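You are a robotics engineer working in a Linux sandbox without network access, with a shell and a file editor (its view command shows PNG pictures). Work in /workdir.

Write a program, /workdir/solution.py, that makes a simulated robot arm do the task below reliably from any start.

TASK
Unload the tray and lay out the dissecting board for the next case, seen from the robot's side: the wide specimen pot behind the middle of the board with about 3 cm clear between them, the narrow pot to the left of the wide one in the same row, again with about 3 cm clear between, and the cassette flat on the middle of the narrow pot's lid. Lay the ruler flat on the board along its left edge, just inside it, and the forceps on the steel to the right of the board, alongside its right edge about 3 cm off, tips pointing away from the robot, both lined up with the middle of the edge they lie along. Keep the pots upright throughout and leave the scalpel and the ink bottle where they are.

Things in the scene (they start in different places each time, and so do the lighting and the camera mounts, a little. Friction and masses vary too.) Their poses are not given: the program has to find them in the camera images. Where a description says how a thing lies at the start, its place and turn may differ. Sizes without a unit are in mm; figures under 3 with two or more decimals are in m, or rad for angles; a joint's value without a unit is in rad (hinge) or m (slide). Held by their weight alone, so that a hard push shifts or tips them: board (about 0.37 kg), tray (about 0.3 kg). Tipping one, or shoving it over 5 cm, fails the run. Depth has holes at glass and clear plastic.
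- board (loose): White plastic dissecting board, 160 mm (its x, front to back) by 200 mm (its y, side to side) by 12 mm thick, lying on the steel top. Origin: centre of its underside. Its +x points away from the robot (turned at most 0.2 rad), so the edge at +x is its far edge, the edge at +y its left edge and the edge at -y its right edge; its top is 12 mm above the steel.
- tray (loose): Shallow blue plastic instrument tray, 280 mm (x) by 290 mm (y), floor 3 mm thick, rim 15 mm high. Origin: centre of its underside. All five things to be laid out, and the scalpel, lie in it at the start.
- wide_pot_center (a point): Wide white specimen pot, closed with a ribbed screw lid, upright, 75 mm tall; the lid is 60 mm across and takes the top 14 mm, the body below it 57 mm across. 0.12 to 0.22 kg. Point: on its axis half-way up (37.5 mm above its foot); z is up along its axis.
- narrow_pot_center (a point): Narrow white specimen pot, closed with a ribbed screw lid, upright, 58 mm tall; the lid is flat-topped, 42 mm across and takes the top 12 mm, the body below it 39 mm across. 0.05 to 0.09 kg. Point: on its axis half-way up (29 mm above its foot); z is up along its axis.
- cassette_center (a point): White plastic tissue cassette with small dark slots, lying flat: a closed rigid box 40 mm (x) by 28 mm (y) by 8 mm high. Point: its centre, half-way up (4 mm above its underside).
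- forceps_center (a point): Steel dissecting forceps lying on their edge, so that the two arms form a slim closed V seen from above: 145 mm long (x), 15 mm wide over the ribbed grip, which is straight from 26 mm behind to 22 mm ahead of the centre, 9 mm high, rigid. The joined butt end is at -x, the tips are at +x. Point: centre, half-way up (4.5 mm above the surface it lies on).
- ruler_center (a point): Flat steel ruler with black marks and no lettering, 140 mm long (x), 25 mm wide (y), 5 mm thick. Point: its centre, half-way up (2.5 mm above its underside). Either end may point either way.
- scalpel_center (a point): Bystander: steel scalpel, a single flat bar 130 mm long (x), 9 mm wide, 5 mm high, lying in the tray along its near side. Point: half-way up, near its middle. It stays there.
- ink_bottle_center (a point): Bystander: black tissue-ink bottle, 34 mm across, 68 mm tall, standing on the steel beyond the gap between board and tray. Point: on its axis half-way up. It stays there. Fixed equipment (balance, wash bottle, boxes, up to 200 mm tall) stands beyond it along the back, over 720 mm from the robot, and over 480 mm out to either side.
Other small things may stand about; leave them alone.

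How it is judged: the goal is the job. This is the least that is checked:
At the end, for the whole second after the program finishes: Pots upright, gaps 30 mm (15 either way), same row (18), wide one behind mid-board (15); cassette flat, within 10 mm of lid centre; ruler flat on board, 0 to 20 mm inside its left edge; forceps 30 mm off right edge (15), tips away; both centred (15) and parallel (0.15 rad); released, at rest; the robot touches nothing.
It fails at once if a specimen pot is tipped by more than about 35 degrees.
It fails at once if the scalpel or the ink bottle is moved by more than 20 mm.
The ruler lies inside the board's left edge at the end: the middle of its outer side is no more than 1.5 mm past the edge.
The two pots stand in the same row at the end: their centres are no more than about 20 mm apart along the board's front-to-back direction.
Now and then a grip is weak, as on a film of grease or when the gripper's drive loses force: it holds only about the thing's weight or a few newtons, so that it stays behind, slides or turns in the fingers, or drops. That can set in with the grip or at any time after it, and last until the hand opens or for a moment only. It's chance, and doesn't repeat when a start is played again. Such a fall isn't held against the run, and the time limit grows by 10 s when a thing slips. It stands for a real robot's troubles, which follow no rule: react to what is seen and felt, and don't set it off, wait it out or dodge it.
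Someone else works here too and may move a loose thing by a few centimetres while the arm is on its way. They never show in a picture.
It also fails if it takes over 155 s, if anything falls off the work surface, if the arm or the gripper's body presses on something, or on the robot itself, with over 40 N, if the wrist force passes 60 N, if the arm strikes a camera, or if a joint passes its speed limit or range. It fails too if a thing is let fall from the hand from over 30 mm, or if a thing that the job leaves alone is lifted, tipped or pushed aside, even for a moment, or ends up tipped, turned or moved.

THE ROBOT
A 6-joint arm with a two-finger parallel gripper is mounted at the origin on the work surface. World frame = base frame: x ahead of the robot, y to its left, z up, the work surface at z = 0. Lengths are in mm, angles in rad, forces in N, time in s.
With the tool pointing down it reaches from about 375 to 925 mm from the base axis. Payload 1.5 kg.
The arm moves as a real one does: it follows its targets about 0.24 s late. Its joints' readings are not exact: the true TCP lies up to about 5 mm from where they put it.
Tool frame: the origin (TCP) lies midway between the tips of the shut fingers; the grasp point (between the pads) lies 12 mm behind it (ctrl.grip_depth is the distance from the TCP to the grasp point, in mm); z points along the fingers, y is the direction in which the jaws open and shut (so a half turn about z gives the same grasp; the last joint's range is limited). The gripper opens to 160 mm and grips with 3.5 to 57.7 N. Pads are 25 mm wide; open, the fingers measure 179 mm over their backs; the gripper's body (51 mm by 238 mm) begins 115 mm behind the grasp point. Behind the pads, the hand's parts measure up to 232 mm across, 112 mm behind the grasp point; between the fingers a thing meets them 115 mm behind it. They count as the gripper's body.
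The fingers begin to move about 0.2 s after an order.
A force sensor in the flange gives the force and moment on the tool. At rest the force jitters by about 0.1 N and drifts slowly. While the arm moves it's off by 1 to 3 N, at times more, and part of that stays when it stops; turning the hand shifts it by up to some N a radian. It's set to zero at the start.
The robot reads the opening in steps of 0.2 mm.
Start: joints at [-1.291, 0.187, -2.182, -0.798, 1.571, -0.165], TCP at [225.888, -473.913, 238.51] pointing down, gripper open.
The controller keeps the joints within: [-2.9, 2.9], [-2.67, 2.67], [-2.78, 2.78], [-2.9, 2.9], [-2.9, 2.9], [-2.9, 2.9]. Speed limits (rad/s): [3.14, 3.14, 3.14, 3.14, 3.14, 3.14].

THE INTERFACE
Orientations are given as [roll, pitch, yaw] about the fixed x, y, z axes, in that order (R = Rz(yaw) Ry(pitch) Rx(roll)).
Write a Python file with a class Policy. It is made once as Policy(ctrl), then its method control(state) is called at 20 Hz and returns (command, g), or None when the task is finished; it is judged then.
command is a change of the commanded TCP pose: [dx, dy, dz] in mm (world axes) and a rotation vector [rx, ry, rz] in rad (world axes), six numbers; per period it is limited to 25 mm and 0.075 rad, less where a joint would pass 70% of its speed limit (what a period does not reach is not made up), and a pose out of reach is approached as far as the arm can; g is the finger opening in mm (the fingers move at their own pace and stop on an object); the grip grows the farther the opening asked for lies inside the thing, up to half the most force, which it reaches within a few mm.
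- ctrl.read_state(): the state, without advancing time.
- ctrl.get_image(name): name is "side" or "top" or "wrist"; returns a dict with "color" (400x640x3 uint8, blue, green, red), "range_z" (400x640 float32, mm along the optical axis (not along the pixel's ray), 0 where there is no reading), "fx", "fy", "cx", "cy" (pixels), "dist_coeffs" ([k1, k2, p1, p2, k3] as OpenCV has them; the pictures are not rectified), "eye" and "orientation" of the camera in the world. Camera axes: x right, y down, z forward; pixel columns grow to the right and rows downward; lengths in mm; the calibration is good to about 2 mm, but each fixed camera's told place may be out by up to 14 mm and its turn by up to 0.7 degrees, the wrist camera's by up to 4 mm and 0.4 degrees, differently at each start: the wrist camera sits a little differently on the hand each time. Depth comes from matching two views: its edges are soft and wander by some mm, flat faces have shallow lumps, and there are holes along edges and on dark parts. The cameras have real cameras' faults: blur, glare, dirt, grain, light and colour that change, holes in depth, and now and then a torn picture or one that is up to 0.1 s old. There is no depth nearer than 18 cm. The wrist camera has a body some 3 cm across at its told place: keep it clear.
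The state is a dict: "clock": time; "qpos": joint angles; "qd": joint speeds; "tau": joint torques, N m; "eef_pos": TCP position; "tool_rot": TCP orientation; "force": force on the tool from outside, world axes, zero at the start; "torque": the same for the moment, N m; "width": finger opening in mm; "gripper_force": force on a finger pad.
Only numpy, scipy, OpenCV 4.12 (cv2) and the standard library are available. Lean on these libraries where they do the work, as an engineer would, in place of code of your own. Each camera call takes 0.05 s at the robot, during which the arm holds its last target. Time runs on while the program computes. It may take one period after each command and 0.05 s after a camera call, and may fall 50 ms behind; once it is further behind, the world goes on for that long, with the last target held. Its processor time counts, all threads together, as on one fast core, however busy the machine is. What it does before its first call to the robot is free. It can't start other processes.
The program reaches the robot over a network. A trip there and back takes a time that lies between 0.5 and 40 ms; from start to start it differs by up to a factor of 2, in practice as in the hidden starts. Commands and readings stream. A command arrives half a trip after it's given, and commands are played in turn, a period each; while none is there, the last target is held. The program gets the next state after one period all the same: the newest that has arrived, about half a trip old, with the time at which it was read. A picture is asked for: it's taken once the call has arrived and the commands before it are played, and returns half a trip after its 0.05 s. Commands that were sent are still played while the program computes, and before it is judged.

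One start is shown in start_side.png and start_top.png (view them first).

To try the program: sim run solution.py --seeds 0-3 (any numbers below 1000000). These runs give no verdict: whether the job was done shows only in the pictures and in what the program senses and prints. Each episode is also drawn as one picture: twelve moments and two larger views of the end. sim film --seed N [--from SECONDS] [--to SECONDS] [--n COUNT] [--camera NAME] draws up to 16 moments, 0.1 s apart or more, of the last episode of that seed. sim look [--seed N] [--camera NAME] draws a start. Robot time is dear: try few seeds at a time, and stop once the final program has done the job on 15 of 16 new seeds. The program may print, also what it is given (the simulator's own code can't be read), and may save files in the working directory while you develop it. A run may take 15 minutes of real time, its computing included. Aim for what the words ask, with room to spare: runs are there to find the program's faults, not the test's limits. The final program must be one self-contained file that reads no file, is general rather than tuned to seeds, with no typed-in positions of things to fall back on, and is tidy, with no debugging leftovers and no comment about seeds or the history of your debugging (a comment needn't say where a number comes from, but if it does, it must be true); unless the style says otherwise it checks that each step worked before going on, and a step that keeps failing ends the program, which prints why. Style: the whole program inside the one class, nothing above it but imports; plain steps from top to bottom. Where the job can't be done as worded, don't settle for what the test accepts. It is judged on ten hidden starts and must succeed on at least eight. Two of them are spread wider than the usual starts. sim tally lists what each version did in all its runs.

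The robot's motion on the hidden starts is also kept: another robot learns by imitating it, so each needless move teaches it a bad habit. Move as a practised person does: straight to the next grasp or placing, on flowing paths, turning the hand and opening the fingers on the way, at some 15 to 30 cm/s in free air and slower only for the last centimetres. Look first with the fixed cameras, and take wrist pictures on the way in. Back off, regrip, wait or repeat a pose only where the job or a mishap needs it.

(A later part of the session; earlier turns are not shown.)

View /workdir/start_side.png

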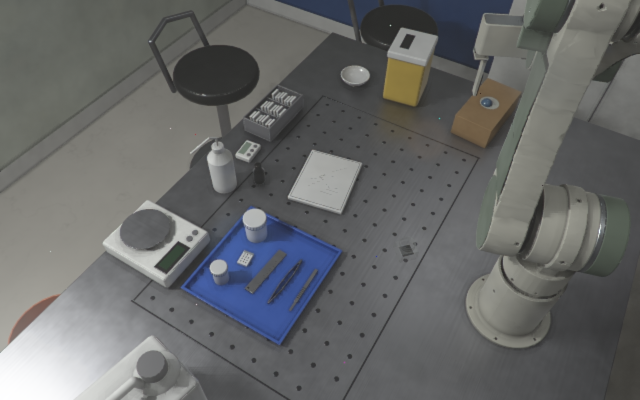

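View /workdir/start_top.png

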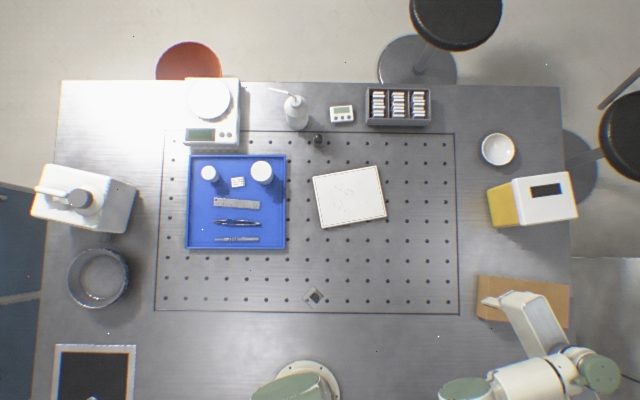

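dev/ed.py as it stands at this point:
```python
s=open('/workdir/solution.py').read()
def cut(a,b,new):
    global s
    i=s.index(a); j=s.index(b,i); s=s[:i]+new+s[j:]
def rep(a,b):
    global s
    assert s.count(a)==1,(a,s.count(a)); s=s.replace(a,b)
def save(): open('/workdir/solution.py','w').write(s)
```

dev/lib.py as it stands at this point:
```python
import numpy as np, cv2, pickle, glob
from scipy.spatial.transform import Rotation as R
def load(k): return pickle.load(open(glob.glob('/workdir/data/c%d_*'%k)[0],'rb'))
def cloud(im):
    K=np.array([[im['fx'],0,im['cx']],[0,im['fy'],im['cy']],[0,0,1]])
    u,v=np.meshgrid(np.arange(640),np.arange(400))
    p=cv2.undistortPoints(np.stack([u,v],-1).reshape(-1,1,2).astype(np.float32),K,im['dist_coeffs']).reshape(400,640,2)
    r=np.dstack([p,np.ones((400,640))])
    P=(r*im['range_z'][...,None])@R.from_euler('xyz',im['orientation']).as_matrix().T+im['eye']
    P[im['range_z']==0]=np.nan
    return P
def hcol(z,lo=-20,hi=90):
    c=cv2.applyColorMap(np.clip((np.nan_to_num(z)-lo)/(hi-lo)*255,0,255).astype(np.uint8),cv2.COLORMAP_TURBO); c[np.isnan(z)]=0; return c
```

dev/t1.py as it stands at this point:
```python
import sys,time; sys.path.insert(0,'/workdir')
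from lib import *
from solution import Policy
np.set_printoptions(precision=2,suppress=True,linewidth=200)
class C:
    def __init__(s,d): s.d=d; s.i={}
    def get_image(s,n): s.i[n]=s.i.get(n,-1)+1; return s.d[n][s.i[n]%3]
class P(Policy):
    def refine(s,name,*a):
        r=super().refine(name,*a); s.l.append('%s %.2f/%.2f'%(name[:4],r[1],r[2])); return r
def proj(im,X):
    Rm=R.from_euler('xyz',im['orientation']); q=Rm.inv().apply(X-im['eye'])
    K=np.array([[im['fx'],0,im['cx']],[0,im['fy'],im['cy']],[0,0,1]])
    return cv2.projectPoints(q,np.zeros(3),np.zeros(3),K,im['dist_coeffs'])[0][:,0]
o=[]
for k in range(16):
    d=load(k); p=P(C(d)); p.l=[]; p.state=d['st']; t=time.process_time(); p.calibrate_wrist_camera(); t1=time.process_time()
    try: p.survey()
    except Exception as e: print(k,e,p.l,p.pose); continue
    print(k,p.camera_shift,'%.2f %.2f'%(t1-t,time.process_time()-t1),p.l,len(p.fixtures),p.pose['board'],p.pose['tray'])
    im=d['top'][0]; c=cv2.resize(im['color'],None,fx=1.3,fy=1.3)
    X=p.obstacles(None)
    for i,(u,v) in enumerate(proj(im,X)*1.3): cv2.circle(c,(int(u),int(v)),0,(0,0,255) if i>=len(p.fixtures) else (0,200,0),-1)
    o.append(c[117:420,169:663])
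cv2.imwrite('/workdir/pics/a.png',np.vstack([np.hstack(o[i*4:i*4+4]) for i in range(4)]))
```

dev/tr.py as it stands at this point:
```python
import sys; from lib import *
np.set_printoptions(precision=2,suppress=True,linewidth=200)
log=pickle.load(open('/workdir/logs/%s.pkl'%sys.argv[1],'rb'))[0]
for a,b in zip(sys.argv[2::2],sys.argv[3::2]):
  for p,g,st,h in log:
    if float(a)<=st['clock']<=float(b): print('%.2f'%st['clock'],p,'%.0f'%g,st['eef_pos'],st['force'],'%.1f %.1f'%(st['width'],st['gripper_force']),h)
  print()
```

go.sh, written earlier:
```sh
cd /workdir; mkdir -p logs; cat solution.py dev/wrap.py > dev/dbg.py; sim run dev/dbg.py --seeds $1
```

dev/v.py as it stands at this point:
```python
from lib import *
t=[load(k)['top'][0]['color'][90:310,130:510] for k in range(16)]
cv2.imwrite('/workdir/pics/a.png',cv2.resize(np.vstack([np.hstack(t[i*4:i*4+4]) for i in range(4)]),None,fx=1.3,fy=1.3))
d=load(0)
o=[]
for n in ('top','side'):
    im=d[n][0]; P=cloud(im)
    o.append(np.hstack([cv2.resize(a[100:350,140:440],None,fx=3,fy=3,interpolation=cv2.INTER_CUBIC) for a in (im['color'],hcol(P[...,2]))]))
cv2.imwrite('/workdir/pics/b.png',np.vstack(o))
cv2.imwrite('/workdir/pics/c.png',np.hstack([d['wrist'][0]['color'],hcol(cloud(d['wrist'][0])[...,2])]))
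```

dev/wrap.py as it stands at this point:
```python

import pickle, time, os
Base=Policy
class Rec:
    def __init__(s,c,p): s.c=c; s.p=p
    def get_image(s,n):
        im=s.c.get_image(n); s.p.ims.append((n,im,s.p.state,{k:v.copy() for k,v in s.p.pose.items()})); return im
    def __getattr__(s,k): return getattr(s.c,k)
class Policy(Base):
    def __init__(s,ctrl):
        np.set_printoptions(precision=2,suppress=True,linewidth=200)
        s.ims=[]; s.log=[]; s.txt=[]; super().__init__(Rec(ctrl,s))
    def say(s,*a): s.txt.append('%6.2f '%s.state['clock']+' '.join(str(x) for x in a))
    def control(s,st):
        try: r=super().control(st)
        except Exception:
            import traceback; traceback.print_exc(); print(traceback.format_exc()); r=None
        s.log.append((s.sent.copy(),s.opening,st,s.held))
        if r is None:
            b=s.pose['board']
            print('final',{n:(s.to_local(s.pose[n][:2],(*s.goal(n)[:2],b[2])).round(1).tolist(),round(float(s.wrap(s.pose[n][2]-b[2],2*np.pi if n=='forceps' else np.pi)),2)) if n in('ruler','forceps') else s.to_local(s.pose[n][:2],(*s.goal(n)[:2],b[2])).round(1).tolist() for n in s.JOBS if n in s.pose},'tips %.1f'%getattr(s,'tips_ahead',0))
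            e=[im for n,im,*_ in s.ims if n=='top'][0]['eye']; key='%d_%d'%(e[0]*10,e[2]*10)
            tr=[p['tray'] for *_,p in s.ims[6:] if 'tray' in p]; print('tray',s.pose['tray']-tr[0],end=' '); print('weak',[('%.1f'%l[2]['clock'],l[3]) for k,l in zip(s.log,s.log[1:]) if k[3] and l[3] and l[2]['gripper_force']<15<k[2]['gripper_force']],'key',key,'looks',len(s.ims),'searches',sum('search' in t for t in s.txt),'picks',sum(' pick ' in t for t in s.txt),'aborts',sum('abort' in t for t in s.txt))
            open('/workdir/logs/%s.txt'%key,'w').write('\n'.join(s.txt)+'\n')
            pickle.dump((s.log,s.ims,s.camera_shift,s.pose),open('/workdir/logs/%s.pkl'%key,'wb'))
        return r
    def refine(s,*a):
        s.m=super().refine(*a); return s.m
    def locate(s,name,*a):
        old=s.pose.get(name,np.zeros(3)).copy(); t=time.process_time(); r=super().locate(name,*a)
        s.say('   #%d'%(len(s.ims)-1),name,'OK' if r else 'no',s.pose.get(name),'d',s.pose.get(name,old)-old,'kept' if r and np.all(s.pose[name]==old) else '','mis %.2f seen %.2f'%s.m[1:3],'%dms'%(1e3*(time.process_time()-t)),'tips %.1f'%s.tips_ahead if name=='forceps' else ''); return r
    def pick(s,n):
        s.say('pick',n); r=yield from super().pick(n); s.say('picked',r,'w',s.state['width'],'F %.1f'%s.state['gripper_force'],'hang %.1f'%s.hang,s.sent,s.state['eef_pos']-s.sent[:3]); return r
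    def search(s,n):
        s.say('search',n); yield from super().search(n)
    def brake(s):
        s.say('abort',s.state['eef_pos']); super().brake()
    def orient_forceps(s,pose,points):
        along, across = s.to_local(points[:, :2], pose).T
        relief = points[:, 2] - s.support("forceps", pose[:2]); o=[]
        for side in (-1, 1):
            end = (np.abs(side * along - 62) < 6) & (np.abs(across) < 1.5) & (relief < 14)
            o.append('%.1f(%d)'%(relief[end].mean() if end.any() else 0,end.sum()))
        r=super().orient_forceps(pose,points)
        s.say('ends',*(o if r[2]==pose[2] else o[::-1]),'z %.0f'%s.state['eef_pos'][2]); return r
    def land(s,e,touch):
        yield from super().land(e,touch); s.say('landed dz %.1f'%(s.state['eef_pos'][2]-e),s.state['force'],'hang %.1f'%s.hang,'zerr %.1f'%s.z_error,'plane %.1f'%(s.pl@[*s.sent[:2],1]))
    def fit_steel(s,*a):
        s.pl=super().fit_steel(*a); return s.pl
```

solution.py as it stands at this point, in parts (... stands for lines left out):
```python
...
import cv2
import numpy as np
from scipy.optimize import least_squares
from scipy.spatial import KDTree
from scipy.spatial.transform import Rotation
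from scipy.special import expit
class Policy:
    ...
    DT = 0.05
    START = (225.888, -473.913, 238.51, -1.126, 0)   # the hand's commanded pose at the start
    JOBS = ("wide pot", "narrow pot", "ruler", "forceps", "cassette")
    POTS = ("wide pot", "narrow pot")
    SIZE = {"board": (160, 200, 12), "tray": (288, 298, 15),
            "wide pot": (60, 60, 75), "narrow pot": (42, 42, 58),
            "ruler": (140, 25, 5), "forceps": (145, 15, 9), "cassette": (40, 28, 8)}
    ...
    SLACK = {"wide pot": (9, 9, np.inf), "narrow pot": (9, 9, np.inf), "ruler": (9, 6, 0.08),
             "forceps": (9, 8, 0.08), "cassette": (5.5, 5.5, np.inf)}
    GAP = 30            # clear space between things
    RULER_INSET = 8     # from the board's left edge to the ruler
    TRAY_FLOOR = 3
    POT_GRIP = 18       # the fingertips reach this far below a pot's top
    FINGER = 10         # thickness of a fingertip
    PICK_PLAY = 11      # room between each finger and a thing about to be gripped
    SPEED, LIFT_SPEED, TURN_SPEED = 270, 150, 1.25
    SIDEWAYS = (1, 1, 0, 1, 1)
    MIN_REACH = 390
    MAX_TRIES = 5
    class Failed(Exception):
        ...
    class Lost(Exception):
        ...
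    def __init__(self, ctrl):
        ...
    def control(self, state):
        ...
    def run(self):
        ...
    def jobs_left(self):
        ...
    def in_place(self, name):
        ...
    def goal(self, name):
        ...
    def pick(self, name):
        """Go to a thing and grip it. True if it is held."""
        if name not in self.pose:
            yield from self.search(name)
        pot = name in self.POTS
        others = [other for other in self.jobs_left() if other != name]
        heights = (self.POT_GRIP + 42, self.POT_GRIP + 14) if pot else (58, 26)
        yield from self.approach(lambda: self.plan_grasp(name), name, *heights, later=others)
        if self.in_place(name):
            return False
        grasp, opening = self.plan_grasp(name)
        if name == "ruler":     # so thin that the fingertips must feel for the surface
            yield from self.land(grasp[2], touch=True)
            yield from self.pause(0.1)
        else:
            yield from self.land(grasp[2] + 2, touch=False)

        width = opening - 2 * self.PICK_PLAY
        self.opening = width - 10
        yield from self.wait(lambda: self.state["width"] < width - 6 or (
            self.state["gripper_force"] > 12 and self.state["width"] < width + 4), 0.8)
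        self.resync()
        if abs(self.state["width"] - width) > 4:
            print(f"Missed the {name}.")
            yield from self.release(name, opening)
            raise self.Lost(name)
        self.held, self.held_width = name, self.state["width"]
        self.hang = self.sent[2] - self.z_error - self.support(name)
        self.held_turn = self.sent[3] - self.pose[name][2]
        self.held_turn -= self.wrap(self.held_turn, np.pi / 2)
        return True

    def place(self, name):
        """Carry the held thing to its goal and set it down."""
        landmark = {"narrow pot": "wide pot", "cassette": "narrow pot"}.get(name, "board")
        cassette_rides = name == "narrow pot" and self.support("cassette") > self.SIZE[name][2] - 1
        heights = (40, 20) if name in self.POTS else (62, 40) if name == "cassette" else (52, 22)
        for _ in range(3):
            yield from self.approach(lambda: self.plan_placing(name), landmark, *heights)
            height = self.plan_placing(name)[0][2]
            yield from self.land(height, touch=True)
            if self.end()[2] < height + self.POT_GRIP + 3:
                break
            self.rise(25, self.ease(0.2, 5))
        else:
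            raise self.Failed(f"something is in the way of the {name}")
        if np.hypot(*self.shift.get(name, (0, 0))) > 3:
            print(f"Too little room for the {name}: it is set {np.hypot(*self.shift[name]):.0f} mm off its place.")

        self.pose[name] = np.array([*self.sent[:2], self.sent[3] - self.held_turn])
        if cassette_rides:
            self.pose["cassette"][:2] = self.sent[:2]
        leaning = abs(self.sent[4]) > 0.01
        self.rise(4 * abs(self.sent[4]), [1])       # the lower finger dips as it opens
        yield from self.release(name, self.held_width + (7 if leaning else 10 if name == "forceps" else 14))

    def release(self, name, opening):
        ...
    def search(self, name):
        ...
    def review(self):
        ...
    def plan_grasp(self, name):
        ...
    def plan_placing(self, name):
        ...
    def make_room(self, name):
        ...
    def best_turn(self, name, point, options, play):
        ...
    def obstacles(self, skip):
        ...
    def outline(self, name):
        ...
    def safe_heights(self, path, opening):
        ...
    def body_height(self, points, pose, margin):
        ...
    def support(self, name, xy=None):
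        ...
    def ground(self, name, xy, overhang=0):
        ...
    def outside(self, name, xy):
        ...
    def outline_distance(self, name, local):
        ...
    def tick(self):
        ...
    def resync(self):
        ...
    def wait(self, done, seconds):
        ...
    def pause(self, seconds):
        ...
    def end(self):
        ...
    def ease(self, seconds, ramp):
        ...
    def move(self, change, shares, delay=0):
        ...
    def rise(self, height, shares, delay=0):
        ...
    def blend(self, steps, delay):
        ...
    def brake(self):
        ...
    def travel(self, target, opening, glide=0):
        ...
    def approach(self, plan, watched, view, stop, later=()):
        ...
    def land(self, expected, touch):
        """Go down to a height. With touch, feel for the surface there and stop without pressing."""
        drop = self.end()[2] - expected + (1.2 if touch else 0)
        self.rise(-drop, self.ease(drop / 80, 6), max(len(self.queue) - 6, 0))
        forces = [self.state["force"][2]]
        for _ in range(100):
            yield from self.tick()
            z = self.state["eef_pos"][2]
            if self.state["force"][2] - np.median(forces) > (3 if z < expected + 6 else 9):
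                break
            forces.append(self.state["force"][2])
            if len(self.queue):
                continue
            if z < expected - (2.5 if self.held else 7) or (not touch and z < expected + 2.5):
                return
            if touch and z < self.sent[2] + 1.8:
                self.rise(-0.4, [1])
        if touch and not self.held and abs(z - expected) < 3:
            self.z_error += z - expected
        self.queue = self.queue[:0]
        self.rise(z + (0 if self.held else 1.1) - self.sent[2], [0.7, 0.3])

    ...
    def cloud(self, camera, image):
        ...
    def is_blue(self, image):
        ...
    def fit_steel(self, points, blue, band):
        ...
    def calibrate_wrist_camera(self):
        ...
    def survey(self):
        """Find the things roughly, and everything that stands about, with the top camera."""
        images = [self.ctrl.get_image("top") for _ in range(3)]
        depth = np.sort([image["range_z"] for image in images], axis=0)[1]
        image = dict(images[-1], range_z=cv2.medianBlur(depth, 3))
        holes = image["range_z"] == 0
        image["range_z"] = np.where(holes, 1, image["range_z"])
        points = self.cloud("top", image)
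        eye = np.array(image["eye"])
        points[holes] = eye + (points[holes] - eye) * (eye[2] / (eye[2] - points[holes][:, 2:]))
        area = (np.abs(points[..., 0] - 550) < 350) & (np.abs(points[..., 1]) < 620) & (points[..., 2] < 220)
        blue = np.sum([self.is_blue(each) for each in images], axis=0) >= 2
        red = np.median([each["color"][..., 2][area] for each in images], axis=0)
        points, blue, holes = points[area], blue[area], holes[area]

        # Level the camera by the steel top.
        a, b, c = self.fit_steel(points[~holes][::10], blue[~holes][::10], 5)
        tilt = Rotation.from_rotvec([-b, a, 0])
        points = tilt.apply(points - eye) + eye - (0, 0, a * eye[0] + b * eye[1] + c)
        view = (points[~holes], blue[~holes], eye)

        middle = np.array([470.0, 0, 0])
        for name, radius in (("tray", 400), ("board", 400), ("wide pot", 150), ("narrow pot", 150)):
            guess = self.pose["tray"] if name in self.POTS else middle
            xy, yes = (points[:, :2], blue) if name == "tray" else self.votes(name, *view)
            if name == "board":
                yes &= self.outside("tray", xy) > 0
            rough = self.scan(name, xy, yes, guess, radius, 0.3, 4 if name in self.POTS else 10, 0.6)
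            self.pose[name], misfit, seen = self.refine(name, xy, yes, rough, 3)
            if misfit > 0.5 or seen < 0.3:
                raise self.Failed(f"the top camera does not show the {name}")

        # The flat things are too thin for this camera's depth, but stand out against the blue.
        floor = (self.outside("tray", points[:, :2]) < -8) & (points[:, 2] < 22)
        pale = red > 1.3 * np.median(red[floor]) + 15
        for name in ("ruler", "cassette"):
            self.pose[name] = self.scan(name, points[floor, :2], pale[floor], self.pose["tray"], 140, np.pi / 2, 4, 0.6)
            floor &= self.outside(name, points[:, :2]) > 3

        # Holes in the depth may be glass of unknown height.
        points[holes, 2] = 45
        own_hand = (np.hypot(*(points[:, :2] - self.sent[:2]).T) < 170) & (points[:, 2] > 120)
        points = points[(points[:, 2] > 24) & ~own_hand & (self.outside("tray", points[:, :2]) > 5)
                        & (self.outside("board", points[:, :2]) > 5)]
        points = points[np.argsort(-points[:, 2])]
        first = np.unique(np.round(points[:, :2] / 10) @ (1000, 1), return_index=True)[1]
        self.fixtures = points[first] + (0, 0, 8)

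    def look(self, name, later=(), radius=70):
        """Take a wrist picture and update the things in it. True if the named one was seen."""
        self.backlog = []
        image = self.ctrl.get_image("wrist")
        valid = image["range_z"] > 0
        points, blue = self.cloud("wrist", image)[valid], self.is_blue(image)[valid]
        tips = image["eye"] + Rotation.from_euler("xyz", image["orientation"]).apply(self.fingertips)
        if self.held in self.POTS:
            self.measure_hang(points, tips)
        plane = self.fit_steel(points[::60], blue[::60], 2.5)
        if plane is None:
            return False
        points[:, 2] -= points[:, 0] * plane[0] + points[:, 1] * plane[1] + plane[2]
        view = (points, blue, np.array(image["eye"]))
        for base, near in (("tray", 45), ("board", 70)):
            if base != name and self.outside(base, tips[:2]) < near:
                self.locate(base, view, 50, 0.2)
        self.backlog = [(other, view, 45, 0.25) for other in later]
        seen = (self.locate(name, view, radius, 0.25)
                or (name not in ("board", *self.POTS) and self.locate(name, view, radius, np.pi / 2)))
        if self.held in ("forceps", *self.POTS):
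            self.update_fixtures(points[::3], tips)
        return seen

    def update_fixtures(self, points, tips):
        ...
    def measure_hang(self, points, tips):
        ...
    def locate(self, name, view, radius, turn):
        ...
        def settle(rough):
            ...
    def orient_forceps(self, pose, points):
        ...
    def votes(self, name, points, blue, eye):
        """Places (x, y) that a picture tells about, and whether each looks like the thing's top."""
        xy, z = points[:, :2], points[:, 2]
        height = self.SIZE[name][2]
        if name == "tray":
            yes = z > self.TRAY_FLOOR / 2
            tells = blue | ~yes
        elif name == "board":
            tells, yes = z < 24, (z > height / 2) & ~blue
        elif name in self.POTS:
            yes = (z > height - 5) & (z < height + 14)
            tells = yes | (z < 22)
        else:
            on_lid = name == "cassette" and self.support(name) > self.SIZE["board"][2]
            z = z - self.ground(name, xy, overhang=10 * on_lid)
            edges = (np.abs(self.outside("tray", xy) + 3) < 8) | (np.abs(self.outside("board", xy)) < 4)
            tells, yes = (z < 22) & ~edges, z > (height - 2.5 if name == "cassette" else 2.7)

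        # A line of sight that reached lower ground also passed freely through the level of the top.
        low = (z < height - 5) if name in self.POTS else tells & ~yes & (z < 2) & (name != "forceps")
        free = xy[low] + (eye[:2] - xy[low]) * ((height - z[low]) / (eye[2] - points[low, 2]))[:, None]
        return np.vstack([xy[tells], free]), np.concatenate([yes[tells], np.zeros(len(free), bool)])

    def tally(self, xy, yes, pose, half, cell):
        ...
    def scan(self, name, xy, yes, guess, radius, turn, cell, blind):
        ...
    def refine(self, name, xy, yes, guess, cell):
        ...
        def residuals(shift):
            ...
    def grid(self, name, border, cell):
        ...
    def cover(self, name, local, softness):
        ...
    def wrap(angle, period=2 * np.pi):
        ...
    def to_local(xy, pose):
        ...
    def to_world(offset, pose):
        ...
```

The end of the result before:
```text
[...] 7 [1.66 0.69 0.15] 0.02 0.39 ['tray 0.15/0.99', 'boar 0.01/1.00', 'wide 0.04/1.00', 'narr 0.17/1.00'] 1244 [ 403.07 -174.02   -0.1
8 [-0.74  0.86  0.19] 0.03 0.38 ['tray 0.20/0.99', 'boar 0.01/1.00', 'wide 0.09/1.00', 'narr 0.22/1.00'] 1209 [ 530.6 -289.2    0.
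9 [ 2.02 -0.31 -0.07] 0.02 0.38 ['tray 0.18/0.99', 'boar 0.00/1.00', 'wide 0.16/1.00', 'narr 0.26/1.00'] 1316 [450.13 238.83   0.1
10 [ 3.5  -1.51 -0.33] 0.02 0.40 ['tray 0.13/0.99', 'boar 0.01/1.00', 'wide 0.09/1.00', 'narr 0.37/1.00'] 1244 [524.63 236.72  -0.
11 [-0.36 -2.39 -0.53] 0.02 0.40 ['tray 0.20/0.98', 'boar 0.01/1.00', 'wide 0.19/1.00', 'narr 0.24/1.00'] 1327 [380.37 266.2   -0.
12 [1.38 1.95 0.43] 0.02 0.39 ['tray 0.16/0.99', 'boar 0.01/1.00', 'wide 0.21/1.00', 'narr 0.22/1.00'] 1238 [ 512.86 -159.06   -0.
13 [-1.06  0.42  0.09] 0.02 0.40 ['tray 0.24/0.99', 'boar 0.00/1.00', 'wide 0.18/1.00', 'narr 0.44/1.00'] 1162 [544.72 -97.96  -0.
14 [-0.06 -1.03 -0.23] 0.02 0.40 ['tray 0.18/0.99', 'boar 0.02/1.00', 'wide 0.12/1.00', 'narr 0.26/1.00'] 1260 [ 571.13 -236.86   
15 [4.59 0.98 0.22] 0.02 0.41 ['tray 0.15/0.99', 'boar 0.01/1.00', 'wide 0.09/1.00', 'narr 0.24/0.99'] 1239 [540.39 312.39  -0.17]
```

```bash
cd /workdir/dev; grep board ../logs/4246_11981.txt | head -8; python3 - <<'E'
from ed import *
from lib import *
cut("        view = (points[~holes]","        # The flat things",'''        xy, z = points[:, :2], points[:, 2]

        self.find_roughly("tray", xy, blue, np.array([470.0, 0, 0]), 400)
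        clear = ~holes & (z < 24) & (self.outside("tray", xy) > 0)
        self.find_roughly("board", xy[clear], z[clear] > self.SIZE["board"][2] / 2, np.array([470.0, 0, 0]), 400)
        free = ~holes & (self.outside("tray", xy) < 10)
        for name in self.POTS:
            self.find_roughly(name, xy[free], z[free] > self.SIZE[name][2] - 12, self.pose["tray"], 150)
            free &= self.outside(name, xy) > 4

''')
rep('''    def look(self''','''    def find_roughly(self, name, xy, yes, guess, radius):
        rough = self.scan(name, xy, yes, guess, radius, 0.3, 4 if name in self.POTS else 10, 0.6)
        self.pose[name], misfit, seen = self.refine(name, xy, yes, rough, 3)
        if misfit > 0.6 or seen < 0.2:
            raise self.Failed(f"the top camera does not show the {name}")

    def look(self''')
save()
log,ims,sh,fin=pickle.load(open('/workdir/logs/4246_11981.pkl','rb'))
cv2.imwrite('/workdir/pics/b.png',np.vstack([np.hstack([ims[i][1]['color'],hcol(cloud(ims[i][1])[...,2],0,60)]) for i in (6,7,8,19)]))
E
python3 t1.py | cut -c1-130
```

View /workdir/pics/b.png

```text
  6.28    #6 board OK [545.75 217.32  -0.07] d [  9.32 -11.28  -0.01]  mis 0.01 seen 0.42 8ms 
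  6.54    #7 board OK [544.78 217.23  -0.07] d [-0.97 -0.09  0.  ]  mis 0.01 seen 0.48 4ms 
  8.42    #8 board OK [545.69 217.48  -0.07] d [0.92 0.25 0.  ]  mis 0.00 seen 0.31 4ms 
 14.10    #10 board no [546.2  216.48  -0.08] d [ 0.51 -1.   -0.01]  mis 0.05 seen 0.21 4ms 
 16.32    #11 board no [547.5  216.73  -0.08] d [ 1.81 -0.75 -0.01]  mis 0.04 seen 0.08 4ms 
 22.96    #13 board OK [545.36 216.07  -0.07] d [-0.34 -1.42  0.  ]  mis 0.00 seen 0.75 4ms 
 24.82    #14 board OK [544.67 210.3   -0.07] d [-0.68 -5.77  0.  ]  mis 0.01 seen 0.81 4ms 
 30.21    #16 board OK [547.   209.2   -0.05] d [ 2.33 -1.1   0.01]  mis 0.00 seen 0.74 4ms 
0 [ 3.69 -1.19 -0.26] 0.03 0.37 ['tray 0.14/0.99', 'boar 0.01/1.00', 'wide 0.04/1.00', 'narr 0.09/1.00'] 1265 [ 402.23 -298.15    
1 [ 0.02 -1.83 -0.4 ] 0.03 0.36 ['tray 0.16/0.99', 'boar 0.01/1.00', 'wide 0.03/1.00', 'narr 0.01/0.98'] 1193 [451.14 128.87  -0.2
2 [0.84 0.99 0.22] 0.02 0.34 ['tray 0.21/0.99', 'boar 0.01/1.00', 'wide 0.02/1.00', 'narr 0.06/0.99'] 1226 [ 366.42 -289.33    0.0
3 [ 0.36 -1.75 -0.39] 0.02 0.34 ['tray 0.16/0.99', 'boar 0.01/1.00', 'wide 0.02/0.99', 'narr 0.04/0.97'] 1180 [516.65 282.94  -0.1
4 [0.77 1.47 0.32] 0.02 0.36 ['tray 0.16/0.99', 'boar 0.01/1.00', 'wide 0.04/0.94', 'narr 0.06/1.00'] 1224 [573.94 187.32  -0.17] 
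5 [0.05 3.09 0.68] 0.02 0.34 ['tray 0.13/0.99', 'boar 0.01/1.00', 'wide 0.06/0.96', 'narr 0.11/1.00'] 1275 [ 388.14 -236.73   -0.1
6 [-0.22  0.04  0.01] 0.02 0.36 ['tray 0.16/1.00', 'boar 0.01/1.00', 'wide 0.06/0.98', 'narr 0.06/0.99'] 1252 [473.44 140.13  -0.0
7 [1.66 0.69 0.15] 0.02 0.34 ['tray 0.15/0.99', 'boar 0.01/1.00', 'wide 0.01/0.98', 'narr 0.03/0.98'] 1244 [ 403.06 -174.08   -0.1
8 [-0.74  0.86  0.19] 0.02 0.36 ['tray 0.20/0.99', 'boar 0.01/1.00', 'wide 0.04/1.00', 'narr 0.04/0.98'] 1209 [ 530.68 -289.44    
9 [ 2.02 -0.31 -0.07] 0.02 0.36 ['tray 0.18/0.99', 'boar 0.01/1.00', 'wide 0.05/1.00', 'narr 0.11/1.00'] 1316 [450.11 238.94   0.1
10 [ 3.5  -1.51 -0.33] 0.02 0.37 ['tray 0.13/0.99', 'boar 0.01/1.00', 'wide 0.02/1.00', 'narr 0.19/0.99'] 1244 [524.72 236.84  -0.
11 [-0.36 -2.39 -0.53] 0.03 0.38 ['tray 0.20/0.98', 'boar 0.01/1.00', 'wide 0.09/0.98', 'narr 0.07/1.00'] 1327 [380.34 266.31  -0.
12 [1.38 1.95 0.43] 0.03 0.37 ['tray 0.16/0.99', 'boar 0.01/1.00', 'wide 0.08/1.00', 'narr 0.10/0.99'] 1238 [ 512.92 -159.18   -0.
13 [-1.06  0.42  0.09] 0.03 0.37 ['tray 0.24/0.99', 'boar 0.00/1.00', 'wide 0.04/0.99', 'narr 0.22/0.95'] 1162 [544.76 -98.    -0.
14 [-0.06 -1.03 -0.23] 0.03 0.38 ['tray 0.18/0.99', 'boar 0.01/1.00', 'wide 0.06/1.00', 'narr 0.03/0.99'] 1260 [ 571.17 -236.99   
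15 [4.59 0.98 0.22] 0.03 0.37 ['tray 0.15/0.99', 'boar 0.01/1.00', 'wide 0.03/0.99', 'narr 0.09/0.91'] 1239 [540.45 312.65  -0.18]
```

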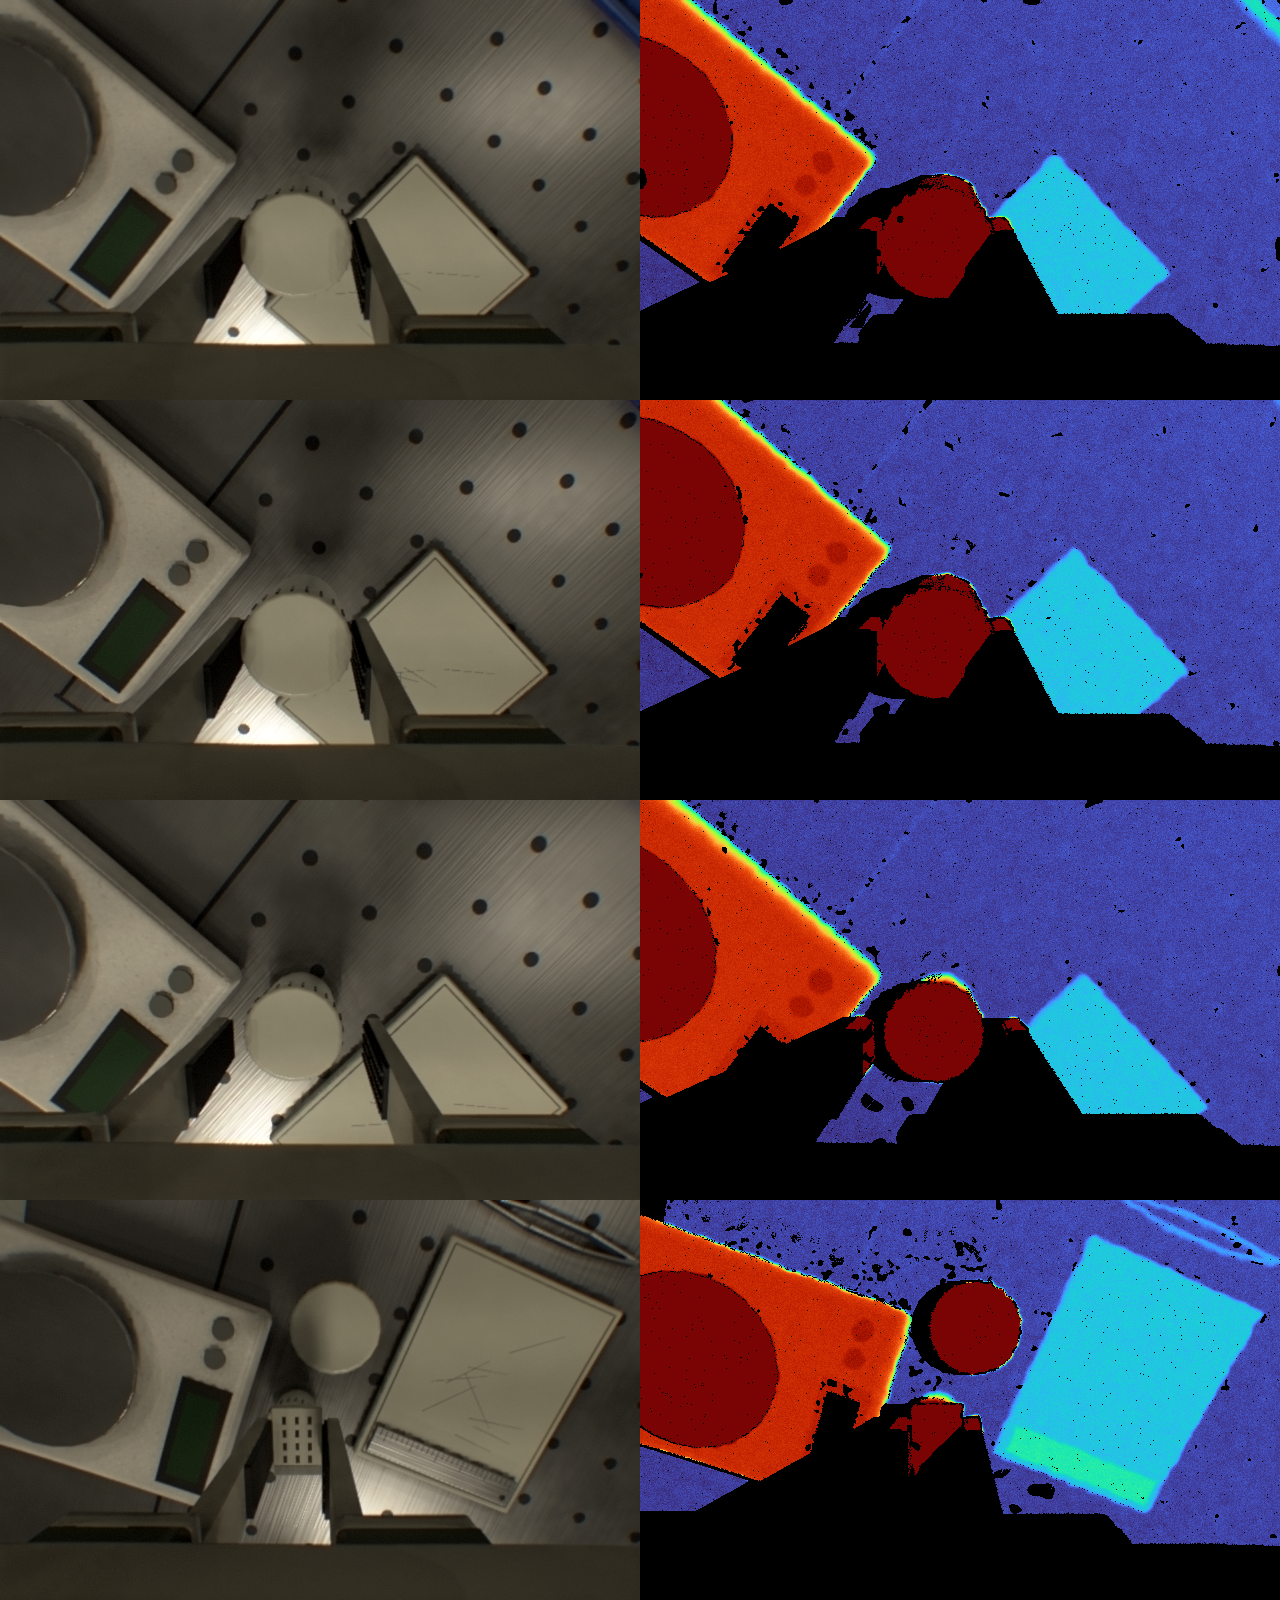

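```bash
cd /workdir; python3 dev/tr.py 4246_11981 23.4 24.5; cd dev; python3 - <<'E'
from ed import *
rep("self.rise(z + (0 if self.held else 1.1) - self.sent[2], [0.7, 0.3])","self.rise(z + 1.1 - self.sent[2], [0.7, 0.3])\n        yield from self.pause(0.1)      # fingers that move while pressing would drag the tray or the board")
rep('''            yield from self.pause(0.1)
        else:''','''        else:''')
rep("(62, 40) if name","(76, 52) if name")
save()
w=open('wrap.py').read()
w=w.replace("print('weak'","print('lean %.2f'%max(abs(l[0][4]) for l in s.log),'weak'")
open('wrap.py','w').write(w)
E
cd ..; mv logs/* old; sh dev/go.sh 9,14,17,1,3 | grep -v drawn
```

```text
23.43 [550.88 295.38  13.38  -0.07] 15 [550.71 294.62  32.91] [-0.76 -0.67  0.19] 24.8 10.7 ruler
23.48 [550.88 295.38  12.5   -0.07] 15 [550.69 294.65  29.14] [-1.23 -0.95  0.05] 24.8 10.7 ruler
23.52 [550.88 295.38  12.29  -0.07] 15 [550.66 294.71  25.41] [-1.01 -1.76 -0.13] 24.8 10.7 ruler
23.57 [550.88 295.38  12.29  -0.07] 15 [550.58 294.75  21.86] [-1.1  -1.33 -1.17] 24.8 10.7 ruler
23.62 [550.88 295.38  12.29  -0.07] 15 [550.43 294.78  18.74] [-1.4  -1.01 -0.81] 24.8 10.7 ruler
23.68 [550.88 295.38  12.29  -0.07] 15 [550.31 294.82  16.32] [-1.13 -1.55 -0.44] 24.8 10.7 ruler
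23.73 [550.88 295.38  12.29  -0.07] 15 [550.33 294.91  14.73] [-1.06 -1.35 -1.36] 24.8 10.7 ruler
23.77 [550.88 295.38  11.89  -0.07] 15 [550.68 295.07  14.03] [-1.76 -1.43  0.28] 24.8 10.7 ruler
23.82 [550.88 295.38  11.89  -0.07] 15 [551.22 295.36  13.91] [-1.44 -1.03  1.78] 24.8 10.7 ruler
23.88 [550.88 295.38  11.89  -0.07] 15 [551.45 295.48  13.77] [-1.49 -1.62  1.57] 24.8 10.7 ruler
23.93 [550.88 295.38  11.49  -0.07] 15 [551.51 295.48  13.58] [-2.05 -1.69  1.41] 24.8 10.7 ruler
23.98 [550.88 295.38  11.49  -0.07] 15 [551.61 295.51  13.42] [-1.7  -1.21  2.8 ] 24.8 11.3 ruler
24.02 [550.88 295.38  12.84  -0.07] 38 [551.82 295.64  13.42] [-1.53 -1.03  3.32] 24.8 10.9 None
24.07 [550.88 295.38  13.42  -0.07] 38 [551.99 295.73  13.41] [-1.91 -1.05  4.49] 24.8 10.9 None
24.12 [550.88 295.38  13.42  -0.07] 38 [552.21 295.8   13.4 ] [-2.16 -0.82  5.87] 24.8 11.0 None
24.18 [550.88 295.38  13.42  -0.07] 38 [552.31 295.83  13.4 ] [-1.93 -1.32  6.26] 24.8 10.9 None
24.23 [550.88 295.38  13.42  -0.07] 38 [552.31 295.83  13.4 ] [-1.65 -1.04  5.94] 24.8 10.7 None
24.27 [550.88 295.38  13.67  -0.07] 38 [552.18 296.56  13.47] [-0.82  1.62  4.32] 27.2 1.8 None
24.32 [550.88 295.38  14.77  -0.07] 38 [551.89 296.7   13.47] [-1.36  0.27  4.3 ] 33.7 2.0 None
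24.38 [550.88 295.38  17.34  -0.07] 38 [551.72 296.54  13.48] [-1.2   0.81  3.24] 36.6 1.4 None
24.43 [550.85 295.18  21.63  -0.07] 38 [551.67 296.18  13.46] [-0.82 -0.    2.96] 37.8 1.5 None
24.48 [550.75 294.29  27.37  -0.07] 38 [551.43 296.    13.45] [-0.32 -0.45  1.21] 38.1 0.7 None

seed 9: ran (47.88 s, 0.14 s of it while the program computed)
  peaks (forces smoothed over 0.04 s; joint_speed as a share of its limit): {'wrist_N': 15.1, 'joint_speed': 0.42}; upsets: ['board was moved 22 mm at 8.3 s']
  printed:
    The board is laid out.
    final {'wide pot': [2.6, -1.5], 'narrow pot': [3.1, 0.1], 'ruler': ([2.3, 2.3], -0.04), 'forceps': ([-0.2, -0.7], 0.02), 'cassette': [-1.7, 0.3]} tips 8.3
    tray [0.96 0.36 0.01] lean 0.35 weak [] key 4066_12149 looks 25 searches 0 picks 5 aborts 1
seed 14: ran (44.49 s, 0.14 s of it while the program computed)
  peaks (forces smoothed over 0.04 s; joint_speed as a share of its limit): {'wrist_N': 7.2, 'joint_speed': 0.48}
  printed:
    The board is laid out.
    final {'wide pot': [1.8, -3.2], 'narrow pot': [1.0, 0.1], 'ruler': ([0.8, -1.8], -0.01), 'forceps': ([1.4, -4.8], -0.0), 'cassette': [-0.8, 0.4]} tips 5.5
    tray [0.45 1.08 0.  ] lean 0.12 weak [] key 4212_12079 looks 22 searches 0 picks 5 aborts 0
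seed 17: ran (42.91 s, 0.13 s of it while the program computed)
  peaks (forces smoothed over 0.04 s; joint_speed as a share of its limit): {'wrist_N': 8.9, 'joint_speed': 0.52}
  printed:
    The board is laid out.
    final {'wide pot': [-0.5, 1.6], 'narrow pot': [0.0, 0.9], 'ruler': ([0.3, -0.6], -0.01), 'forceps': ([4.0, -2.0], -0.0), 'cassette': [0.0, 1.6]} tips 6.6
    tray [2.48 1.19 0.  ] lean 0.00 weak [] key 4246_11981 looks 23 searches 0 picks 5 aborts 0
seed 1: ran (48.15 s, 0.19 s of it while the program computed)
  peaks (forces smoothed over 0.04 s; joint_speed as a share of its limit): {'wrist_N': 8.58, 'joint_speed': 0.51}
  printed:
    The board is laid out.
    final {'wide pot': [1.2, -2.0], 'narrow pot': [0.2, 0.4], 'ruler': ([-1.2, -1.6], 0.02), 'forceps': ([-0.1, -1.8], -0.0), 'cassette': [-1.1, 0.3]} tips 6.1
    tray [ 2.35 -0.3   0.  ] lean 0.18 weak [('31.5', 'forceps')] key 3862_12070 looks 23 searches 0 picks 5 aborts 0
seed 3: ran (46.63 s, 0.12 s of it while the program computed)
  peaks (forces smoothed over 0.04 s; joint_speed as a share of its limit): {'wrist_N': 11.55, 'joint_speed': 0.58}; upsets: ['board was moved 25 mm at 1.0 s']
  printed:
    The board is laid out.
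    final {'wide pot': [2.0, -0.1], 'narrow pot': [0.4, 1.4], 'ruler': ([-0.5, -1.3], 0.01), 'forceps': ([1.9, -4.4], 0.01), 'cassette': [-1.6, 1.0]} tips 6.2
    tray [-0.63  1.67 -0.  ] lean 0.06 weak [] key 4176_12198 looks 22 searches 0 picks 5 aborts 1
5 run
```

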